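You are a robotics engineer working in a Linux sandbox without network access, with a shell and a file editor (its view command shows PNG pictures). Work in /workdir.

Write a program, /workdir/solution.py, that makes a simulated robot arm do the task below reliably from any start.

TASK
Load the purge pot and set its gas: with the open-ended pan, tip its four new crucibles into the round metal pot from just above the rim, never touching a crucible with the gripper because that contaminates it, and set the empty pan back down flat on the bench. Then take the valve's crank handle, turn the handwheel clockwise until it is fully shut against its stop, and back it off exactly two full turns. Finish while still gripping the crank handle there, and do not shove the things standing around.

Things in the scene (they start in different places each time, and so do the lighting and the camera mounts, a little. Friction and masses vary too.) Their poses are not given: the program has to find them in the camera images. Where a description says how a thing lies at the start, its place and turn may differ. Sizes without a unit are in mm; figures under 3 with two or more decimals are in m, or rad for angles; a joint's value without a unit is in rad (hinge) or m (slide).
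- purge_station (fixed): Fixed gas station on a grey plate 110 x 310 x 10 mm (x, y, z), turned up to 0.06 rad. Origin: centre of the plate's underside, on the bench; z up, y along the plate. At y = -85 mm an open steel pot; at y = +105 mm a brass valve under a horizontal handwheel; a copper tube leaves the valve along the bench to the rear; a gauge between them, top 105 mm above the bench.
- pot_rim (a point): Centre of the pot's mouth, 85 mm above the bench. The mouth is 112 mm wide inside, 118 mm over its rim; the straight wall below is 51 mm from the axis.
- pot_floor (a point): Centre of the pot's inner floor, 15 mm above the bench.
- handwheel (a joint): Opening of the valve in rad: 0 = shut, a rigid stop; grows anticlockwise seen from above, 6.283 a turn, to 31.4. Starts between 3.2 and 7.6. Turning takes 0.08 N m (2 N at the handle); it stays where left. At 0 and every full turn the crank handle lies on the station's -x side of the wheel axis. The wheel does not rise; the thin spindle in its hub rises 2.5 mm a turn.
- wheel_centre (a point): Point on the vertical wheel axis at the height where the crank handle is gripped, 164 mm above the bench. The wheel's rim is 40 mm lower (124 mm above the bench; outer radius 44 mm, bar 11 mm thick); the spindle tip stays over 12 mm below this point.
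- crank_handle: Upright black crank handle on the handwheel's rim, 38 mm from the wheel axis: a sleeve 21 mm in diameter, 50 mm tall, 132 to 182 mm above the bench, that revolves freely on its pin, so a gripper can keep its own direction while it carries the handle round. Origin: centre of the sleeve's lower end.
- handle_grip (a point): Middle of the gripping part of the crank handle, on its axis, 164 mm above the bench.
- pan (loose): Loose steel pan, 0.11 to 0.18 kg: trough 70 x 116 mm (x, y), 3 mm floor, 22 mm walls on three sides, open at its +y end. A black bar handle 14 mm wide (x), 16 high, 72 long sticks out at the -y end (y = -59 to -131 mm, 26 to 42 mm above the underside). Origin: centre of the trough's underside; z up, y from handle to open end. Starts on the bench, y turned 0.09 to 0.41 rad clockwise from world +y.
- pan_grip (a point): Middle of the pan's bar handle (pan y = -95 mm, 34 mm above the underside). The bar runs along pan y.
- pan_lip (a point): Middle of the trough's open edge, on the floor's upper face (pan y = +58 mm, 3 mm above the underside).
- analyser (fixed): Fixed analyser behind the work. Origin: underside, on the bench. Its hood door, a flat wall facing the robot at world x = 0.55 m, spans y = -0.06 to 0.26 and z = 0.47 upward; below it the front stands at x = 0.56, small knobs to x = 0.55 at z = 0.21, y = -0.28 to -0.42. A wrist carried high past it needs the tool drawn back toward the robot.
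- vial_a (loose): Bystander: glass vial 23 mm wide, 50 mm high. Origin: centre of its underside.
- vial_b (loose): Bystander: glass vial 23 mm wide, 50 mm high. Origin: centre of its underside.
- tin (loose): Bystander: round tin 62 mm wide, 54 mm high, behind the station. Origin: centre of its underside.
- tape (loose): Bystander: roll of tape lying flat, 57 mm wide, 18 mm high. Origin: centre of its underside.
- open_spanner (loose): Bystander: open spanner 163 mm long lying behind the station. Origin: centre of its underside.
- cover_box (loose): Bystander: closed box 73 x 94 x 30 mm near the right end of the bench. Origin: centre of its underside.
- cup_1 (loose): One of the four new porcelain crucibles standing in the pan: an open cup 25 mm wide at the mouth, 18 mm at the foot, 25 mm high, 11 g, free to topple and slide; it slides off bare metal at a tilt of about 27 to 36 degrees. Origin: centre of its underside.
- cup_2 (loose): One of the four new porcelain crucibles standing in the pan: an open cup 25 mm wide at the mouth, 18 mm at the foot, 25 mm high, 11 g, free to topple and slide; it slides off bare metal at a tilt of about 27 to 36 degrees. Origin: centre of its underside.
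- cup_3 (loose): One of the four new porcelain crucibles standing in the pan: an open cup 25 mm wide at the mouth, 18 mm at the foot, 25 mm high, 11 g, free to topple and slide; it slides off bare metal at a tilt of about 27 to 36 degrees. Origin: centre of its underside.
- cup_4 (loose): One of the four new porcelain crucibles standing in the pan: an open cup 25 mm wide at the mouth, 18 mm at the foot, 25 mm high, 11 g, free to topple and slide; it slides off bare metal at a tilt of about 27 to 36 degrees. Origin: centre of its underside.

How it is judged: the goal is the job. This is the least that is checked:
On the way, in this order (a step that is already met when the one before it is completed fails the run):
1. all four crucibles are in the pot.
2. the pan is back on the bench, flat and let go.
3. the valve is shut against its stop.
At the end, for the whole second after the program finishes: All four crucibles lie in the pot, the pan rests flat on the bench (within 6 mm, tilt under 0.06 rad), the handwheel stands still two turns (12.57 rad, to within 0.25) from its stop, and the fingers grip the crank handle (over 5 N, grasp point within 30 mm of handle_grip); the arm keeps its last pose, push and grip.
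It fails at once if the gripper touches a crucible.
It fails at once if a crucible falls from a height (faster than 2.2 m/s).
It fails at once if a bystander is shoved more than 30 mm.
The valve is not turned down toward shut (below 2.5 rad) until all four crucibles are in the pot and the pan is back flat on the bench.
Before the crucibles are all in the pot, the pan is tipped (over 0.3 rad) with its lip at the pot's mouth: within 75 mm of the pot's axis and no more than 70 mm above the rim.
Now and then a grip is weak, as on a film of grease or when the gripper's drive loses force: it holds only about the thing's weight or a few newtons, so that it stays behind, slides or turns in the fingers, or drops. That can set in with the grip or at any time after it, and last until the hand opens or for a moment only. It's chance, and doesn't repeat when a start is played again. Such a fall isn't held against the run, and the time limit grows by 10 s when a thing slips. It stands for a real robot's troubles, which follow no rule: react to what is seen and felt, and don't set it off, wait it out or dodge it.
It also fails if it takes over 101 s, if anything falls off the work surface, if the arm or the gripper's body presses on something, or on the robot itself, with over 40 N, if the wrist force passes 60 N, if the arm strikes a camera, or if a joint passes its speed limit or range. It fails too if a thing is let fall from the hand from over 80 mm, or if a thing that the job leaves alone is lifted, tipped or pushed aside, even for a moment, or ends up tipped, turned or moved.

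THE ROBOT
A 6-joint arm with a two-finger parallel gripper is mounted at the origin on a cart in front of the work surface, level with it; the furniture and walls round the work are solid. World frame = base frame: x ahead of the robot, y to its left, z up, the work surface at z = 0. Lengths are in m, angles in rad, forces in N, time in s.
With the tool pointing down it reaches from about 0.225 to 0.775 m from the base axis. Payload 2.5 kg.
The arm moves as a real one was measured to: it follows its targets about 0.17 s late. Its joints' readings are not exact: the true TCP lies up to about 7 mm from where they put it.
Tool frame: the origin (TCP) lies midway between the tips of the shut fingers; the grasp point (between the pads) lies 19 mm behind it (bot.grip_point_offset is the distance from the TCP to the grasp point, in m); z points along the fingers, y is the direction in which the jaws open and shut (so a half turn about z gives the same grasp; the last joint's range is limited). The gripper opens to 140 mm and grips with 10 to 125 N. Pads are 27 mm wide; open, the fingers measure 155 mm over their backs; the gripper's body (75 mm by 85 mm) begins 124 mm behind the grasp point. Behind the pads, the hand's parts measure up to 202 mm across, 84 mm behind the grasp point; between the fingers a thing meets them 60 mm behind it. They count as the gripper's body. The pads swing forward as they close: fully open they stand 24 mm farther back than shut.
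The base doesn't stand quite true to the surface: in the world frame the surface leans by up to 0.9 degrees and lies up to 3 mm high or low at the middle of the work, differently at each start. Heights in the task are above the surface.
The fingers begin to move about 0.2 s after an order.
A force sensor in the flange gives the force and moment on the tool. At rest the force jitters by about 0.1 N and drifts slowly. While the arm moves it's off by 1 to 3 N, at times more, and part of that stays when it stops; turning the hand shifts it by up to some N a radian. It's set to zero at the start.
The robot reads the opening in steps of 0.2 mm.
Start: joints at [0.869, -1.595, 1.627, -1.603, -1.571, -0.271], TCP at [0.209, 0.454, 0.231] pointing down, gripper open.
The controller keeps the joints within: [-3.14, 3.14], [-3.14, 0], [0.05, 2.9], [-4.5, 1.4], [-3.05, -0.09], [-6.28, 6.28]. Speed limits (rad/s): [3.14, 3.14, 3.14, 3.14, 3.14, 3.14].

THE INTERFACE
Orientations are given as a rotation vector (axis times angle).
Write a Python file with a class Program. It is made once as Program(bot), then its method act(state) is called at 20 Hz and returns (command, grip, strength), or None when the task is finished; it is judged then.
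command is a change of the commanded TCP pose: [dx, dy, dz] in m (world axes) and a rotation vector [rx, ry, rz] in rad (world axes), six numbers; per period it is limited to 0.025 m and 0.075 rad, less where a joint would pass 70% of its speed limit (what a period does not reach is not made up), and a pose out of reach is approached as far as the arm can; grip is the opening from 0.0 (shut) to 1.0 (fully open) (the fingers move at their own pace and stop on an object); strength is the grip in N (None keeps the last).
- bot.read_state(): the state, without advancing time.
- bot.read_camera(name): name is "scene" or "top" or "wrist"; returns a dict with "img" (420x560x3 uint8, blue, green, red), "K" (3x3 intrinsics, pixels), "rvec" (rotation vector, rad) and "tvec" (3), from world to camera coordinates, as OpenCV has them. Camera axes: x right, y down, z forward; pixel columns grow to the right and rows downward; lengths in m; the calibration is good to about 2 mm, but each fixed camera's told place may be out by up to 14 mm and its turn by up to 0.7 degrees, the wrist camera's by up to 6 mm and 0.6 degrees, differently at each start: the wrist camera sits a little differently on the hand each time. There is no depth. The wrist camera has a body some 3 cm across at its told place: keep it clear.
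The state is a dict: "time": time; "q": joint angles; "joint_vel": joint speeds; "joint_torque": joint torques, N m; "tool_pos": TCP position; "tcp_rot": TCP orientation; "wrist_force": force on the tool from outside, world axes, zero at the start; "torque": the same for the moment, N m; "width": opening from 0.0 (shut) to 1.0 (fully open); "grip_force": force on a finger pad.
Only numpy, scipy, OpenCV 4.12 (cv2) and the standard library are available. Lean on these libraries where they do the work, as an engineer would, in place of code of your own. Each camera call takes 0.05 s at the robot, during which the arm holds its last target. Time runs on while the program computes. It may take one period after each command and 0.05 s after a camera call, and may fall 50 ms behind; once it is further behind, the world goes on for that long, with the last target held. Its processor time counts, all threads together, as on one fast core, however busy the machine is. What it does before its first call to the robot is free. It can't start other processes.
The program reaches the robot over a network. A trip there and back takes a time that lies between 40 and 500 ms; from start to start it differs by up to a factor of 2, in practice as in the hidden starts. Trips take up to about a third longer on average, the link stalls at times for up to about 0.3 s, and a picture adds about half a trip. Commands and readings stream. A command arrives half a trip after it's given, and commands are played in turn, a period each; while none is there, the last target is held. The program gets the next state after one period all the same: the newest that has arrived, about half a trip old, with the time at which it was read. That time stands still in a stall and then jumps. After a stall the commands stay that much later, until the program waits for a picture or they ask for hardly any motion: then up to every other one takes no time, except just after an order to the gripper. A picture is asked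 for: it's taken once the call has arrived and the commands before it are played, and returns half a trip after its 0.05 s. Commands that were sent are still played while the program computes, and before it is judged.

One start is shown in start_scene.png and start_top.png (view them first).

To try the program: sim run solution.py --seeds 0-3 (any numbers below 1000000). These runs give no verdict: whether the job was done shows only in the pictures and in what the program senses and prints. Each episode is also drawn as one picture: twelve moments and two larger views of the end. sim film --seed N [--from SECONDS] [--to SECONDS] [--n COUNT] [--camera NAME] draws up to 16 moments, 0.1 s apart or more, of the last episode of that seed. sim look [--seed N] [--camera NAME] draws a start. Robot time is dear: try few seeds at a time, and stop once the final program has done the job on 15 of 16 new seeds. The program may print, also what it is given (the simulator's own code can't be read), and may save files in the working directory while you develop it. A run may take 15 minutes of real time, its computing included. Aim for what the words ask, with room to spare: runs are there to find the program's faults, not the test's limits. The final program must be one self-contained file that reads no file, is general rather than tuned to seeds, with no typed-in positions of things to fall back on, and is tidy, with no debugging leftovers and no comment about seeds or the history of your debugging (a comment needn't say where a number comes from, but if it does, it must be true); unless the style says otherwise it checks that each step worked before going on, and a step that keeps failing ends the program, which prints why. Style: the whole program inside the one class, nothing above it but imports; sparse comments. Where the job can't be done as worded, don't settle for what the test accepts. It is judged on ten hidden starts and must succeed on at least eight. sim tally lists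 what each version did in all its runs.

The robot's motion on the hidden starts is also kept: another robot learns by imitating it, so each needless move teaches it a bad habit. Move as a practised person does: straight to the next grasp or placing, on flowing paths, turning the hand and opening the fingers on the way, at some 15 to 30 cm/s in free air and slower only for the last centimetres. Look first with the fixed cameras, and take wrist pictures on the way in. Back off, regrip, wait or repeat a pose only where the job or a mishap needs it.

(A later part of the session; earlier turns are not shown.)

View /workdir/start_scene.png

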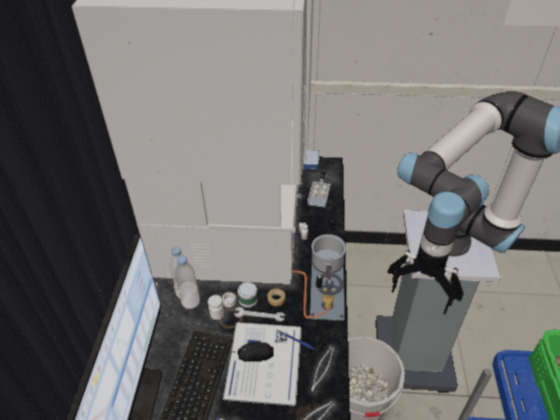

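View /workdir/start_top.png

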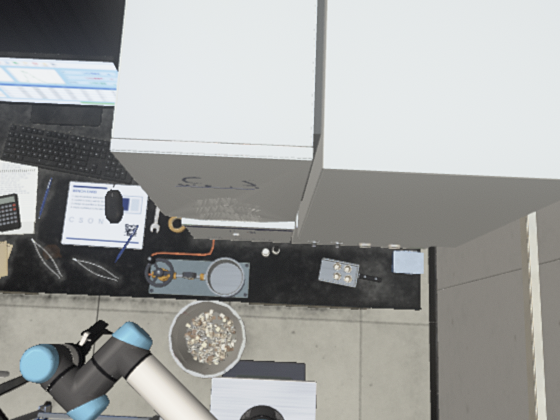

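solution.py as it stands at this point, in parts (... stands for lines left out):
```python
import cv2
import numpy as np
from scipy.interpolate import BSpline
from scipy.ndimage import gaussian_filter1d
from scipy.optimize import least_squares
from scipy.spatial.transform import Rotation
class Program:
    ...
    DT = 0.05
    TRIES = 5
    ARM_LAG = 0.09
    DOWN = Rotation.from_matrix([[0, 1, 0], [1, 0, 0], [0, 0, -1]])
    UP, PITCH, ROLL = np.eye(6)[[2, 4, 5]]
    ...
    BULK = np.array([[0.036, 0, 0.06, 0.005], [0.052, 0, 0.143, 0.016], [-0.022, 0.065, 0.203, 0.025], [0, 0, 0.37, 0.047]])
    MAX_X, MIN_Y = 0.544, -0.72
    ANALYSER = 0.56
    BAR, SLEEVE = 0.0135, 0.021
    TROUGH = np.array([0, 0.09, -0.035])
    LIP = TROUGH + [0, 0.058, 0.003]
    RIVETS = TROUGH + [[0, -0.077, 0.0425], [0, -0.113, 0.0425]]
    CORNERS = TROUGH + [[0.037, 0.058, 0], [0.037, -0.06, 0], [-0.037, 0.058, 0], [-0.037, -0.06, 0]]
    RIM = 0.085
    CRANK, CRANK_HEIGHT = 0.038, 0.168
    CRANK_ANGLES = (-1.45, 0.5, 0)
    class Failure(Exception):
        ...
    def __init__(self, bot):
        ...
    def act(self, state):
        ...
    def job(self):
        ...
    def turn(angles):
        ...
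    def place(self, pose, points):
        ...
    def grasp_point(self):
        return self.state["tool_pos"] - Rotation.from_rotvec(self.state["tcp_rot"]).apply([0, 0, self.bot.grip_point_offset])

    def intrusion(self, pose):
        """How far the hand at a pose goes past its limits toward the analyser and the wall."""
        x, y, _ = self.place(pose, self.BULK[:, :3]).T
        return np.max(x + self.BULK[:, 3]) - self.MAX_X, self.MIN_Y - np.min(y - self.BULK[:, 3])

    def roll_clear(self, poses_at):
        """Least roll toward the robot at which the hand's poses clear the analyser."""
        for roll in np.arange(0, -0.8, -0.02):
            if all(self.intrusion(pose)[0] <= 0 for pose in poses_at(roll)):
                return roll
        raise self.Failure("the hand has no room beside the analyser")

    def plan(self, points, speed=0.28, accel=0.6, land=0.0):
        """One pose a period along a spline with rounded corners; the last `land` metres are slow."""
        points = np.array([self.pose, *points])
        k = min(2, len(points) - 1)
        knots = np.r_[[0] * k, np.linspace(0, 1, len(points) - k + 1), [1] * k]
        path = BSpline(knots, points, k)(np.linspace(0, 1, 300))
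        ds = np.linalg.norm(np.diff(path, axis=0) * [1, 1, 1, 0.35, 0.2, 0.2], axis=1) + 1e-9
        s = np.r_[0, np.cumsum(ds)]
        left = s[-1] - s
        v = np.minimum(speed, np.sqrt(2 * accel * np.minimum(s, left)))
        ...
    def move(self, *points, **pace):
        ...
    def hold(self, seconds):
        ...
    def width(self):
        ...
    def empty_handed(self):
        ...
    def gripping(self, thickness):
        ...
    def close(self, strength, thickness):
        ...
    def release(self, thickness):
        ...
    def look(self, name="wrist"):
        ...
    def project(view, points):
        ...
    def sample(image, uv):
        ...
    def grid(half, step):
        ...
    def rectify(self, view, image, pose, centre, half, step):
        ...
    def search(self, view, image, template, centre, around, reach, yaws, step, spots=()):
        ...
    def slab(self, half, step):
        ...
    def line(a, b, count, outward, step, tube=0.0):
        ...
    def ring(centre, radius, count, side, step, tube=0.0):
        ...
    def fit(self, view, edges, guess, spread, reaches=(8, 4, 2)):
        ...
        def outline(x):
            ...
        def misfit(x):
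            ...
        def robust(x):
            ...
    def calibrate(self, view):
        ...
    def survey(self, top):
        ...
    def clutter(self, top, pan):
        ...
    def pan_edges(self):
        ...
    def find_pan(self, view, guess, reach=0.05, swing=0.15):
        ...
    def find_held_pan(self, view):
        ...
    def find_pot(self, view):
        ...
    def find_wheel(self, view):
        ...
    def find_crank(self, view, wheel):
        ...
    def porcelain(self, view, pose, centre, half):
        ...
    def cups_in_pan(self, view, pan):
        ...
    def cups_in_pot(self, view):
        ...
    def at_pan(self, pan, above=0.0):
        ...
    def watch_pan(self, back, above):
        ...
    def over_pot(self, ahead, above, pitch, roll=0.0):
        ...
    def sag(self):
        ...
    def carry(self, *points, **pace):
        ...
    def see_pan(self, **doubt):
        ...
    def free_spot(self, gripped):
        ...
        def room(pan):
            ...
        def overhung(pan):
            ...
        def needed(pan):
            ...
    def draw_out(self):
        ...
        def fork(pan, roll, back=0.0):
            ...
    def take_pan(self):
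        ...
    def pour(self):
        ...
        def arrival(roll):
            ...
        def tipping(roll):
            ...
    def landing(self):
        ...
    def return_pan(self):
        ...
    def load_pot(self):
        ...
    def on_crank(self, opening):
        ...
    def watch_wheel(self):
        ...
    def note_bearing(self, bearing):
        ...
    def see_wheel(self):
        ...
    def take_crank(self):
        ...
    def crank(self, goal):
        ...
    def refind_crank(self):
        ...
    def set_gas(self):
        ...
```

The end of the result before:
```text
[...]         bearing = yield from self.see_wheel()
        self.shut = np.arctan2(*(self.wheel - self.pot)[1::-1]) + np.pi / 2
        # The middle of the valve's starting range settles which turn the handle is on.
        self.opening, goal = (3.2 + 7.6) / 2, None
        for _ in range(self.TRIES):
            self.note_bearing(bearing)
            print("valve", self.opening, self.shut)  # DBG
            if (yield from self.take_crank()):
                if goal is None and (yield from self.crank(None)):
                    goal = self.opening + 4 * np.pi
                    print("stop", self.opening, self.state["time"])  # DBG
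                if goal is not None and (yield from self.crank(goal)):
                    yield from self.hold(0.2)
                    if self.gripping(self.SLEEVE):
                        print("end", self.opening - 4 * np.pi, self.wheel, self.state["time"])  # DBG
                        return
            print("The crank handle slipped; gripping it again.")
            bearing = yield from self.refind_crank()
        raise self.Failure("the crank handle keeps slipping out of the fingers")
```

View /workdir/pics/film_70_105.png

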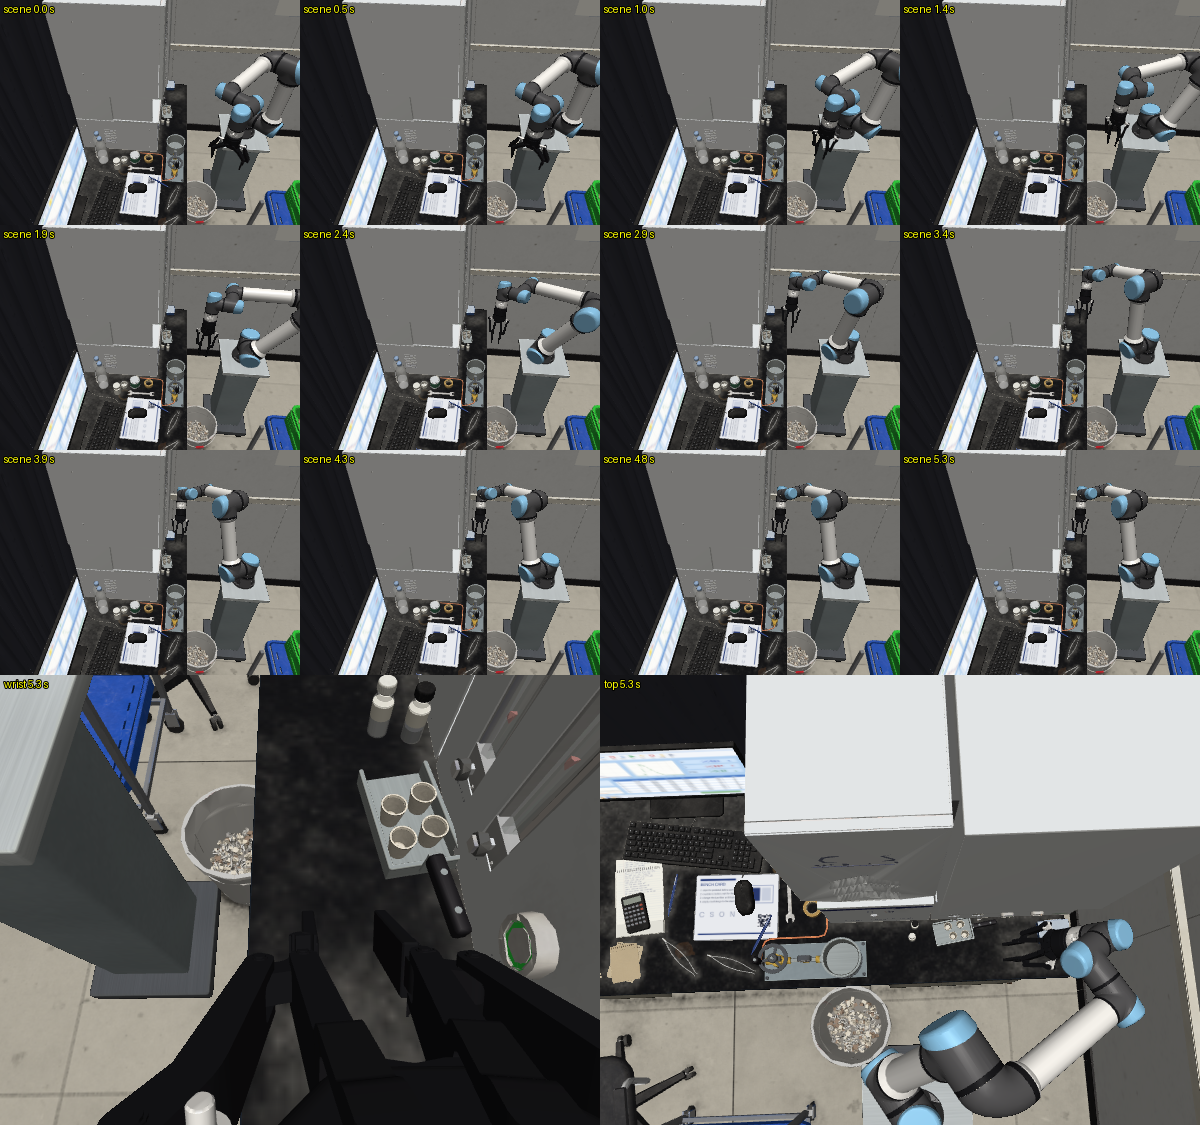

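```bash
cd /workdir && sed -n 305,385p debug_src.py; cat t12.py; cat off.py; cat mkdev.py
```

```bash
cd /workdir && python3 mkdev.py u105 && sim run dev.py --seeds 105 2>&1 | tail -20; ls d | tail -5
```

```text
                   key=lambda fit: fit[1])

    def find_held_pan(self, view):
        """Update the pan's pose in the hand; False if it is not seen, when it is taken to hang behind the fingers."""
        view, edges = dict(view, **self.mount), self.pan_edges()
        pose, share = self.fit(view, edges, self.held, [0.002, 0.003, 0.003, 0.01, 0.05, 0], (5, 3, 2))
        shift = np.linalg.norm(self.place(pose, self.LIP) - self.place(self.held, self.LIP))
        print("held", pose, share, shift)  # DBG
        if share > 0.42 and shift < 0.008:
            return True
        pose, share = max((self.fit(view, edges, -(self.lean + sag) * self.PITCH, [0.003, 0.015, 0.015, 0.02, 0.1, 0], (14, 8, 4, 2))
                           for sag in np.arange(0, 1.3, 0.1)), key=lambda fit: fit[1])
        print("held again", pose, share)  # DBG
        seen = share > 0.4 and np.linalg.norm(pose[:3]) < 0.05
        self.held = pose if seen else -(self.lean + 1.2) * self.PITCH
        return seen

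    def find_pot(self, view):
        edges = np.vstack([self.ring([0, 0, 82], 56, 60, side, -1, 3) for side in (-1, 1)])
        return self.fit(view, edges, self.pot, [0.02, 0.02, 0.008, 0, 0, 0], (18, 10, 4, 2))

    def find_wheel(self, view):
        radius = np.hypot(*self.grid((0.048, 0.048), 0.001))
        outlines = sum(np.exp(-((radius - r) / 0.0015) ** 2) for r in (0.004, 0.033, 0.044))
        contrast = np.minimum(np.hypot(*np.gradient(cv2.GaussianBlur(np.sqrt(view["grey"]), (0, 0), 1))), 0.4)
        _, rough = self.search(view, contrast, outlines, [0, 0, 0.124], self.wheel[:3], (0.025, 0.025), [0], 0.001)
        edges = np.vstack([self.ring([0, 0, 124], 38.5, 60, side, 0, 5.5) for side in (-1, 1)])
        return self.fit(view, edges, rough, [0.01, 0.01, 0.005, 0, 0, 0], (4, 3, 2))

    def find_crank(self, view, wheel):
        """Bearing of the crank handle, known by the bright cap on its black sleeve; None if it is hidden."""
        caps = wheel[:3] + self.ring([0, 0, 183], 1000 * self.CRANK, 300, 1, 0)[:, :3]
        inner, outer = (self.sample(np.sqrt(view["grey"]), self.project(view, caps[:, None] + self.ring([0, 0, 0], r, 12, 1, 0)[:, :3]))
                        for r in (2, 7.5))
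        best = caps[np.argmax(inner.mean(1) - outer.mean(1) - outer.std(1))]
        cap, share = self.fit(view, self.ring([0, 0, 0], 4.5, 16, 1, -1), np.r_[best, 0, 0, 0], [0.01, 0.01, 0, 0, 0, 0], (4, 2))
        x, y = cap[:2] - wheel[:2]
        print("crank", share, np.hypot(x, y), np.max(inner.mean(1) - outer.mean(1) - outer.std(1)))  # DBG
        return np.arctan2(y, x) if share > 0.7 and abs(np.hypot(x, y) - self.CRANK) < 0.005 else None

    def porcelain(self, view, pose, centre, half):
        """Bright cream-coloured area, in crucibles, on a rectangle of steel."""
        patch = cv2.GaussianBlur(self.rectify(view, view["img"], pose, centre, half, 0.001).astype(np.float32) + 10, (0, 0), 1.5)
        blue, green, red = patch.reshape(-1, 3).T
        warmth = np.log((green + red) / blue)
        return np.sum((warmth > np.percentile(warmth, 15) + 0.045) & (red > 0.7 * np.median(red))) / 600

    def cups_in_pan(self, view, pan):
        return self.porcelain(view, pan, self.TROUGH + [0, 0.002, 0.003], (0.028, 0.052))

    def cups_in_pot(self, view):
        return self.porcelain(view, np.r_[self.pot[:3], self.pour_yaw], np.array([0, 0.01, 0.027]), (0.038, 0.026))

    # The pan

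    def at_pan(self, pan, above=0.0):
        return pan + above * self.UP + self.lean * self.PITCH

    def watch_pan(self, back, above):
        """A pose to see the pan from, kept well away from the analyser and the wall."""
        pose = np.r_[self.place(self.pan, [0, -back, above]), min(self.pan[3], 0), self.lean, 0]
        x, y = self.intrusion(pose)
        return pose + [-max(x + 0.02, 0), max(y, 0), 0, 0, 0, 0]

    def over_pot(self, ahead, above, pitch, roll=0.0):
        """Hand pose that puts the pan's lip ahead of the pot's axis and above its rim."""
        lip = self.place(np.r_[self.pot[:3], self.pour_yaw], [0, ahead, self.RIM + above])
        angles = self.pour_yaw, pitch - self.held[4], roll
        return np.r_[lip - self.turn(angles).apply(self.place(self.held, self.LIP)), angles]

    def sag(self):
        return max(-self.held[4] - self.lean, 0)

    def carry(self, *points, **pace):
        """Move with the pan, but stop and return False as soon as the grip gives way."""
        firm = self.gripping(self.BAR)
        for pose in self.plan(points, **pace):
            yield pose
            if self.empty_handed() or firm and not self.gripping(self.BAR):
                yield from self.hold(0.2)
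                return False
from off import *
from rect import rect
ims=[]
fs=[l.split() for l in open('s1.txt')]+[('13','d/i1_20394658.pkl'),('14','d/i1_20394621.pkl'),('1','d/p3_20014947.pkl')]
for s,f in fs:
    print(s);L,p,V=load(f);t=time.process_time();top=V(1);pan,pot=p.survey(top);t=time.process_time()-t
    xs=np.arange(.53,.62,.001);g=np.stack(np.broadcast_arrays(xs[:,None],np.arange(-.4,.1,.005)[None],0.005),-1)
    dx=.576-xs[np.argmax(np.gradient(np.median(p.sample(top['grey'],p.project(top,g)),1)))]
    p.obstacles=p.clutter(top,pan)+[dx,0,0];pan[0]+=dx;p.pan=pan;p.lean=.6
    a=rect(L['pics'][1],.02,x0=.35-dx,x1=.62-dx,y0=-.53,y1=.1).copy();cv2.putText(a,s,(3,260),0,.7,(0,0,255),2)
    px=lambda P:np.c_[(.1-P[:,1])*1000,(.62-P[:,0])*1000].astype(np.int32)
    def dr(q,c): cv2.polylines(a,[px(p.place(q,p.CORNERS[[0,1,3,2]]))],True,c);cv2.polylines(a,[px(p.place(q,[[0,-.04,0],[0,.03,0]]))],True,c)
    for o in px(p.obstacles): cv2.circle(a,tuple(map(int,o)),1,(0,0,255))
    dr(pan,(255,0,0));t1=time.process_time()
    if p.intrusion(p.at_pan(pan))[0]>.002:
        print('roll',p.roll_clear(lambda r:[p.at_pan(pan)+r*p.ROLL]));p.pan=p.free_spot(False);dr(p.pan,(0,255,255))
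    dr(p.free_spot(True),(0,255,0));print('t',t,time.process_time()-t1,'pot x',pot[0]+dx,pot[1])
    ims.append(a)
cv2.imwrite('pics/a.png',np.vstack([np.hstack(ims[i:i+3]) for i in range(0,18,3)]))
import pickle,glob,numpy as np,time,cv2
from debug_src import Program
np.set_printoptions(precision=4,suppress=True,linewidth=170)
class B:
    grip_point_offset=.0188
    def __init__(s,L): s.L=L;s.k=0
    def read_state(s):return s.L['st'][0]
    def read_camera(s,n):return s.L['pics'][s.k]
def load(f):
    L=pickle.load(open(f,'rb'));b=B(L);p=Program(b)
    def V(k): b.k=k;return p.look(L['pics'][k]['name'])
    p.calibrate(V(0));return L,p,V
def draw(p,v,sc=3,h=90):
    im=cv2.resize((255*(v['img']/255.)**.7).astype(np.uint8),None,fx=sc,fy=sc,interpolation=cv2.INTER_CUBIC)
    for pts,col in ((p.dbg[1],(0,0,255)),(p.dbg[0],(0,200,0))):
        for q in pts: cv2.circle(im,(int((q[0]+.5)*sc),int((q[1]+.5)*sc)),1,col,-1)
    c=(p.dbg[1].max(0)+p.dbg[1].min(0))/2*sc
    return cv2.getRectSubPix(im,(2*h*sc,2*h*sc),(int(c[0]),int(c[1])))
import sys
s=open('debug_src.py').read().replace('class Program:','class Base:').replace('Program.','Base.')
s+='''

import pickle,time,os
np.set_printoptions(precision=4,suppress=True,linewidth=200)
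class Spy:
    def __init__(s,bot,log): s.b=bot;s.log=log;s.grip_point_offset=bot.grip_point_offset
    def read_state(s): return s.b.read_state()
    def read_camera(s,n):
        c=s.b.read_camera(n);s.log['pics'].append(dict(c,name=n,i=len(s.log['st']),after=s.b.read_state()));return c
class Program(Base):
    def __init__(s,bot):
        s.log=dict(pics=[],st=[],cmd=[]);s.fn='/workdir/d/%s_%d.pkl'%(TAG,int(time.time()*1e3)%10**8);print(s.fn)
        Base.__init__(s,Spy(bot,s.log))
    def act(s,st):
        try: r=Base.act(s,st)
        except Exception:
            pickle.dump(s.log,open(s.fn,'wb'));raise
        s.log['st'].append(st);s.log['cmd'].append(np.r_[s.pose,s.tcp,s.gap,s.strength])
        if r is None or len(s.log['st'])%40==0: pickle.dump(s.log,open(s.fn,'wb'))
        return r
TAG=%r
'''.replace('%r',repr(sys.argv[1]))
if len(sys.argv)>2: s+=open(sys.argv[2]).read()
open('dev.py','w').write(s)
```

```text
seed 105: ran (5.35 s, 0.08 s of it while the program computed)
  peaks (forces smoothed over 0.04 s; joint_speed as a share of its limit): {'wrist_N': 1.41, 'joint_speed': 0.41}
  printed:
    /workdir/d/u105_21697296.pkl
    cal [0.0049 0.0007 0.0009 0.0114 0.     0.    ] 0.8958333333333334
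    survey 1.43394136428833 0.8485202789306641 [ 0.5602 -0.2017  0.035   0.15    0.      0.    ] [0.475 0.309 0.    0.    0.    0.   ]
    pan [ 0.5506 -0.2213  0.0346  0.1737  0.0035  0.    ] 0.8493150684931506 3.51 3.7833
    Stopped: the hand has no room beside the analyser
seed 105 drawn, picture: /workdir/pics/film_71_105.png
1 run
s1_207481680.pkl
s1_207506772.pkl
s1_207510886.pkl
s1_207511539.pkl
u105_21697296.pkl
```

```bash
cd /workdir && cat > t20.py <<'E'
from off import *
fs=[l.split() for l in open('s1.txt')]+[('13','d/i1_20394658.pkl'),('14','d/i1_20394621.pkl'),('105','d/u105_21697296.pkl')]
import io,contextlib
for s,f in fs:
    with contextlib.redirect_stdout(io.StringIO()):
        L,p,V=load(f);top=V(1);pan,pot=p.survey(top)
    xs=np.arange(.53,.62,.001);g=np.stack(np.broadcast_arrays(xs[:,None],np.arange(-.4,.1,.005)[None],0.005),-1)
    dx=.576-xs[np.argmax(np.gradient(np.median(p.sample(top['grey'],p.project(top,g)),1)))]
    pan[0]+=dx;p.lean=.6
    try:r=p.roll_clear(lambda r:[p.at_pan(pan)+r*p.ROLL])
    except Exception:r=None
    print(s,pan[:4],'trough x %.3f'%p.place(pan,p.TROUGH)[0],'corner %.3f'%p.place(pan,p.CORNERS)[:,0].max(),r)
E
python3 t20.py; cat chk.py; sim tally | tail -30
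```

```text
19: [ 0.5409 -0.2779  0.035  -0.05  ] trough x 0.545 corner 0.585 -0.64
20: [ 0.457  -0.4496  0.035   0.    ] trough x 0.457 corner 0.494 0.0
24: [ 0.5303 -0.2076  0.035  -0.15  ] trough x 0.544 corner 0.589 -0.4
25: [ 0.5029 -0.3282  0.035  -0.55  ] trough x 0.550 corner 0.612 0.0
28: [ 0.5372 -0.2447  0.035  -0.35  ] trough x 0.568 corner 0.623 -0.4
29: [ 0.5162 -0.285   0.035  -0.6   ] trough x 0.567 corner 0.630 0.0
40: [ 0.5341 -0.2997  0.035  -0.5   ] trough x 0.577 corner 0.638 -0.24
44: [ 0.5383 -0.2374  0.035   0.05  ] trough x 0.534 corner 0.574 -0.66
46: [ 0.5346 -0.2514  0.035   0.05  ] trough x 0.530 corner 0.570 -0.6
53: [ 0.4854 -0.1674  0.035   0.4   ] trough x 0.450 corner 0.508 -0.34
62: [ 0.5425 -0.2873  0.035  -0.05  ] trough x 0.547 corner 0.587 -0.66
65: [ 0.5141 -0.1915  0.035  -0.1   ] trough x 0.523 corner 0.566 -0.26
66: [ 0.4645 -0.447   0.035  -0.05  ] trough x 0.469 corner 0.509 0.0
74: [ 0.5071 -0.2689  0.035   0.35  ] trough x 0.476 corner 0.532 -0.48
80: [ 0.5309 -0.3032  0.035  -0.3   ] trough x 0.557 corner 0.610 -0.32
13 [ 0.5058 -0.213   0.035   0.3   ] trough x 0.479 corner 0.532 -0.44
14 [ 0.5245 -0.2742  0.035  -0.55  ] trough x 0.572 corner 0.633 0.0
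105 [ 0.5532 -0.2017  0.035   0.15  ] trough x 0.540 corner 0.585 None
from off import *
import sys,io,contextlib
for f in sorted(glob.glob('d/'+sys.argv[1]+'*')):
    with contextlib.redirect_stdout(io.StringIO()): L,p,V=load(f)
    C=np.array(L['cmd']);I=np.array([p.intrusion(c[:6]) for c in C]);t=np.array([s['time'] for s in L['st']])
    F=np.array([s['wrist_force'] for s in L['st']]);pan=C[:,3]>-1.2
    k=np.argmax(np.where(pan,I[:,0],-1));q=np.array([s['q'] for s in L['st']])
    print(f,'intr x %.1f mm at %.1f, y %.1f'%(I[k,0]*1e3,t[k],I[:,1].max()*1e3),'crank x %.1f'%(I[~pan,0].max()*1e3 if (~pan).any() else 0),'F pan %.1f'%np.linalg.norm(F[pan],axis=1).max(),'track %.1f'%(1e3*np.linalg.norm(L['st'][-1]['tool_pos']-C[-1,6:9])),'q3min %.2f q5'%q[:,2].min(),q[:,4].min().round(2),q[:,4].max().round(2))
versions 1-2: 11 runs
version 3, dev.py: 2 runs, on seeds 0-1; peak wrist force 68 N, highest fall 51 mm, largest shift of a thing to be left alone 0 mm
version 4, dev.py: 4 runs, on seeds 1-4; peak wrist force 22 N, highest fall 56 mm, largest shift of a thing to be left alone 0 mm
version 5, dev.py: 6 runs, on seeds 5-10; peak wrist force 22 N, highest fall 58 mm, largest shift of a thing to be left alone 0 mm
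version 6, dev.py: 4 runs, on seeds 11-14; peak wrist force 46 N, highest fall 57 mm, largest shift of a thing to be left alone 0 mm
version 7, probe1.py: 15 runs, on seeds 19-20,24-25,28-29,40,44,46,53,62,65-66,74,80; peak wrist force 0 N, highest fall 0 mm, largest shift of a thing to be left alone 0 mm
version 8, dev.py: 4 runs, on seeds 13,19,24,40; peak wrist force 0 N, highest fall 0 mm, largest shift of a thing to be left alone 0 mm
version 9, dev.py: 4 runs, on seeds 13,19,24,40; peak wrist force 68 N, highest fall 60 mm, largest shift of a thing to be left alone 0 mm
version 10, dev.py: 4 runs, on seeds 24,52,66,80; peak wrist force 26 N, highest fall 57 mm, largest shift of a thing to be left alone 0 mm
version 11, dev.py: 4 runs, on seeds 15,18,21,23; peak wrist force 6 N, highest fall 728 mm, largest shift of a thing to be left alone 0 mm
version 12, dev.py: 4 runs, on seeds 30-31,34-35; peak wrist force 21 N, highest fall 709 mm, largest shift of a thing to be left alone 90 mm
version 13, solution.py as it stands: 8 runs, on seeds 100-107; peak wrist force 23 N, highest fall 58 mm, largest shift of a thing to be left alone 0 mm
version 14, dev.py: 1 runs, on seeds 105; peak wrist force 1 N, highest fall 0 mm, largest shift of a thing to be left alone 0 mm
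```

```bash
cd /workdir && python3 - <<'E'
s=open('debug_src.py').read()
old=s[s.index('    def roll_clear'):s.index('    def plan(')]
new='''    def roll_clear(self, poses_at):
        """Least roll toward the robot at which the hand's poses clear the analyser."""
        for roll in np.arange(0, -0.73, -0.02):
            excess = max(self.intrusion(pose)[0] for pose in poses_at(roll))
            if excess <= 0:
                return roll
        # Fully rolled, only the finger is still close, and it passes below the knobs.
        if excess > self.ANALYSER - self.MAX_X:
            raise self.Failure("the hand has no room beside the analyser")
        return roll

'''
s=s.replace(old,new);open('debug_src.py','w').write(s)
E
python3 mkdev.py v105 && sim run dev.py --seeds 105 2>&1 | tail -30; python3 chk.py v105
```

```text
seed 105: ran (31.02 s, 0.17 s of it while the program computed)
  peaks (forces smoothed over 0.04 s; joint_speed as a share of its limit): {'wrist_N': 20.61, 'joint_speed': 0.49}
  printed:
    /workdir/d/v105_21748657.pkl
    cal [0.0049 0.0007 0.0009 0.0114 0.     0.    ] 0.8958333333333334
    survey 1.43394136428833 0.8485202789306641 [ 0.5602 -0.2017  0.035   0.15    0.      0.    ] [0.475 0.309 0.    0.    0.    0.   ]
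    pan [ 0.5506 -0.2213  0.0346  0.1737  0.0035  0.    ] 0.8493150684931506 3.506666666666667 3.775
    spot False [ 0.4914 -0.215   0.0346 -0.2263  0.      0.    ] [-0.0591  0.0063  0.     -0.4     0.      0.    ] 0.02 0.02
    roll -0.72
    pan [ 0.4954 -0.2072  0.0358 -0.3075  0.0015  0.    ] 0.9444444444444444 4.666666666666667 8.2083
    spot True [ 0.4873 -0.206   0.0358 -0.2075  0.      0.    ] [-0.0081  0.0012  0.      0.1     0.      0.    ] 0.02 0.02
    held [ 0.0006 -0.0001 -0.0005  0.0028 -0.5955  0.    ] 0.8723404255319149 0.0004870161018017824
    held [ 0.0008 -0.0001 -0.0009  0.002  -0.6004  0.    ] 0.7446808510638298 0.0011195096256458655
    pot [0.4613 0.2045 0.0038 0.     0.     0.    ] [-0.0019  0.0004  0.0042  0.      0.      0.    ] 0.7333333333333333 4.483333333333333 11.7167
    held [ 0.0008 -0.0007 -0.0014 -0.0005 -0.6178  0.    ] 0.648936170212766 0.004333207745875956
    left 0.0 1.6 [ 0.4591  0.1003  0.2302 -0.0212 -0.2     0.    ] 14.2083
    pan [ 0.4881 -0.206   0.0361 -0.2059  0.001   0.    ] 0.8936170212765957 0.0 17.15
    wheel [0.4632 0.3967 0.0036 0.     0.     0.    ] [ 0.0018  0.0023 -0.0001  0.      0.      0.    ] 0.7583333333333333 20.775
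    crank 1.0 0.038265604936044965 3.8765683
    valve 4.945813980635722 3.1320654989152708
    stop -0.01035221640749917 25.0833
    end -0.019833715780615435 [0.4635 0.3967 0.0036 0.     0.     0.    ] 29.6333
seed 105 drawn, picture: /workdir/pics/film_72_105.png
1 run
d/v105_21748657.pkl intr x 8.1 mm at 5.6, y -178.3 crank x -62.8 F pan 9.1 track 0.2 q3min 1.44 q5 -1.85 -0.79
```

View /workdir/pics/film_72_105.png

```bash
cd /workdir && sim film --seed 105 --from 4.5 --to 8.3 --n 12 --camera wrist; python3 - <<'E'
import cv2,numpy as np
ims=[cv2.imread(f'pics/film_70_{s}.png')[675:] for s in (100,101,102,103,104,106,107)]
ims=[cv2.resize(i,None,fx=.8,fy=.8,interpolation=cv2.INTER_AREA) for i in ims]
ims.append(ims[0]*0)
cv2.imwrite('pics/a.png',np.vstack([np.hstack(ims[i:i+2]) for i in range(0,8,2)]))
E
```

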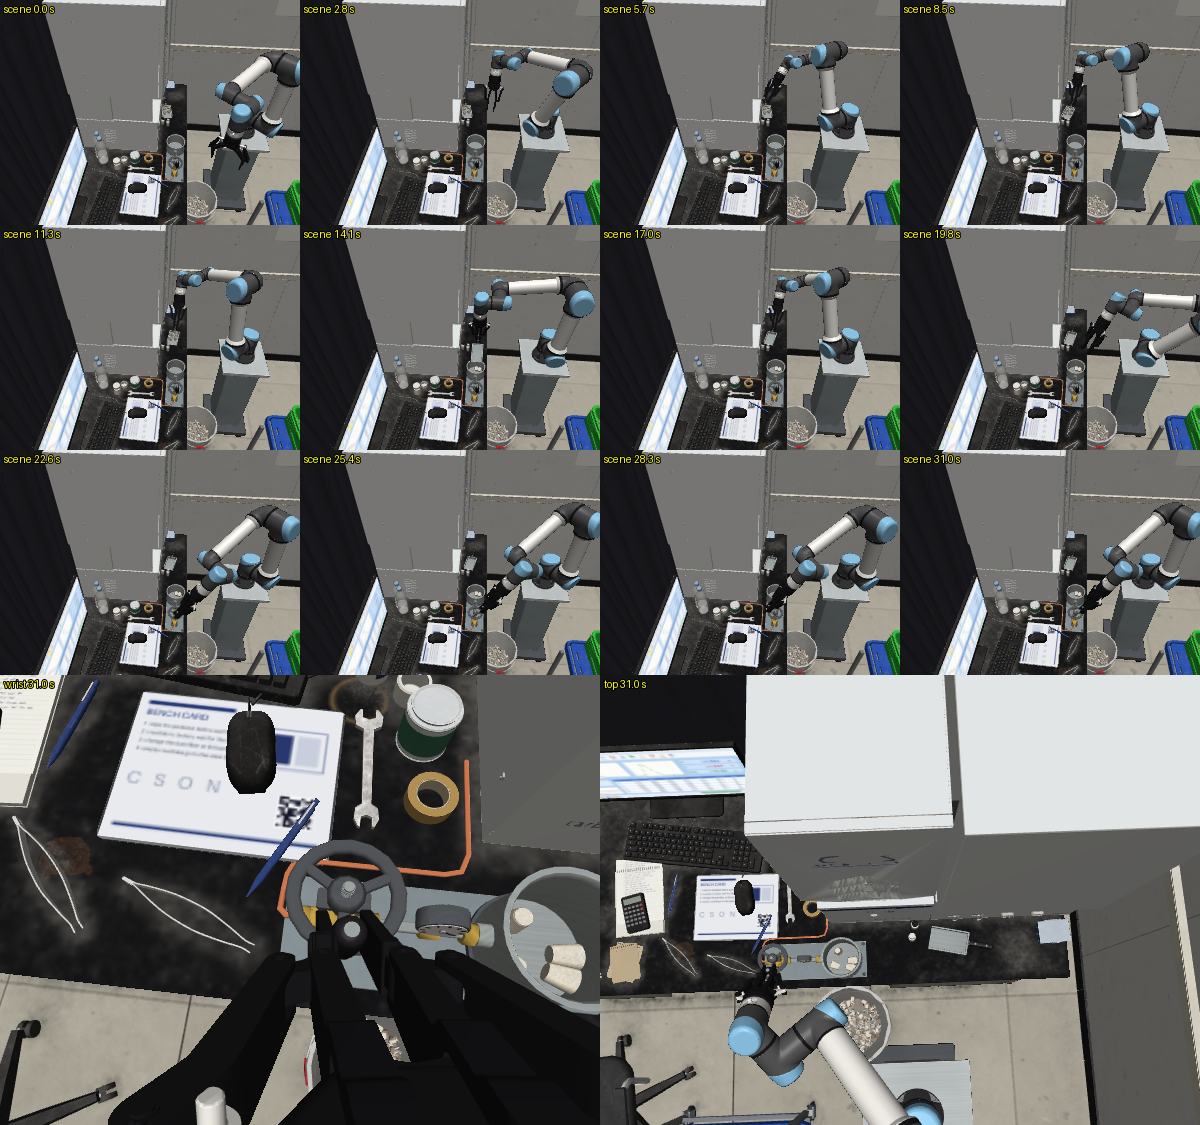

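```text
picture: /workdir/pics/part_8_105.png
```

View /workdir/pics/part_8_105.png

View /workdir/pics/a.png

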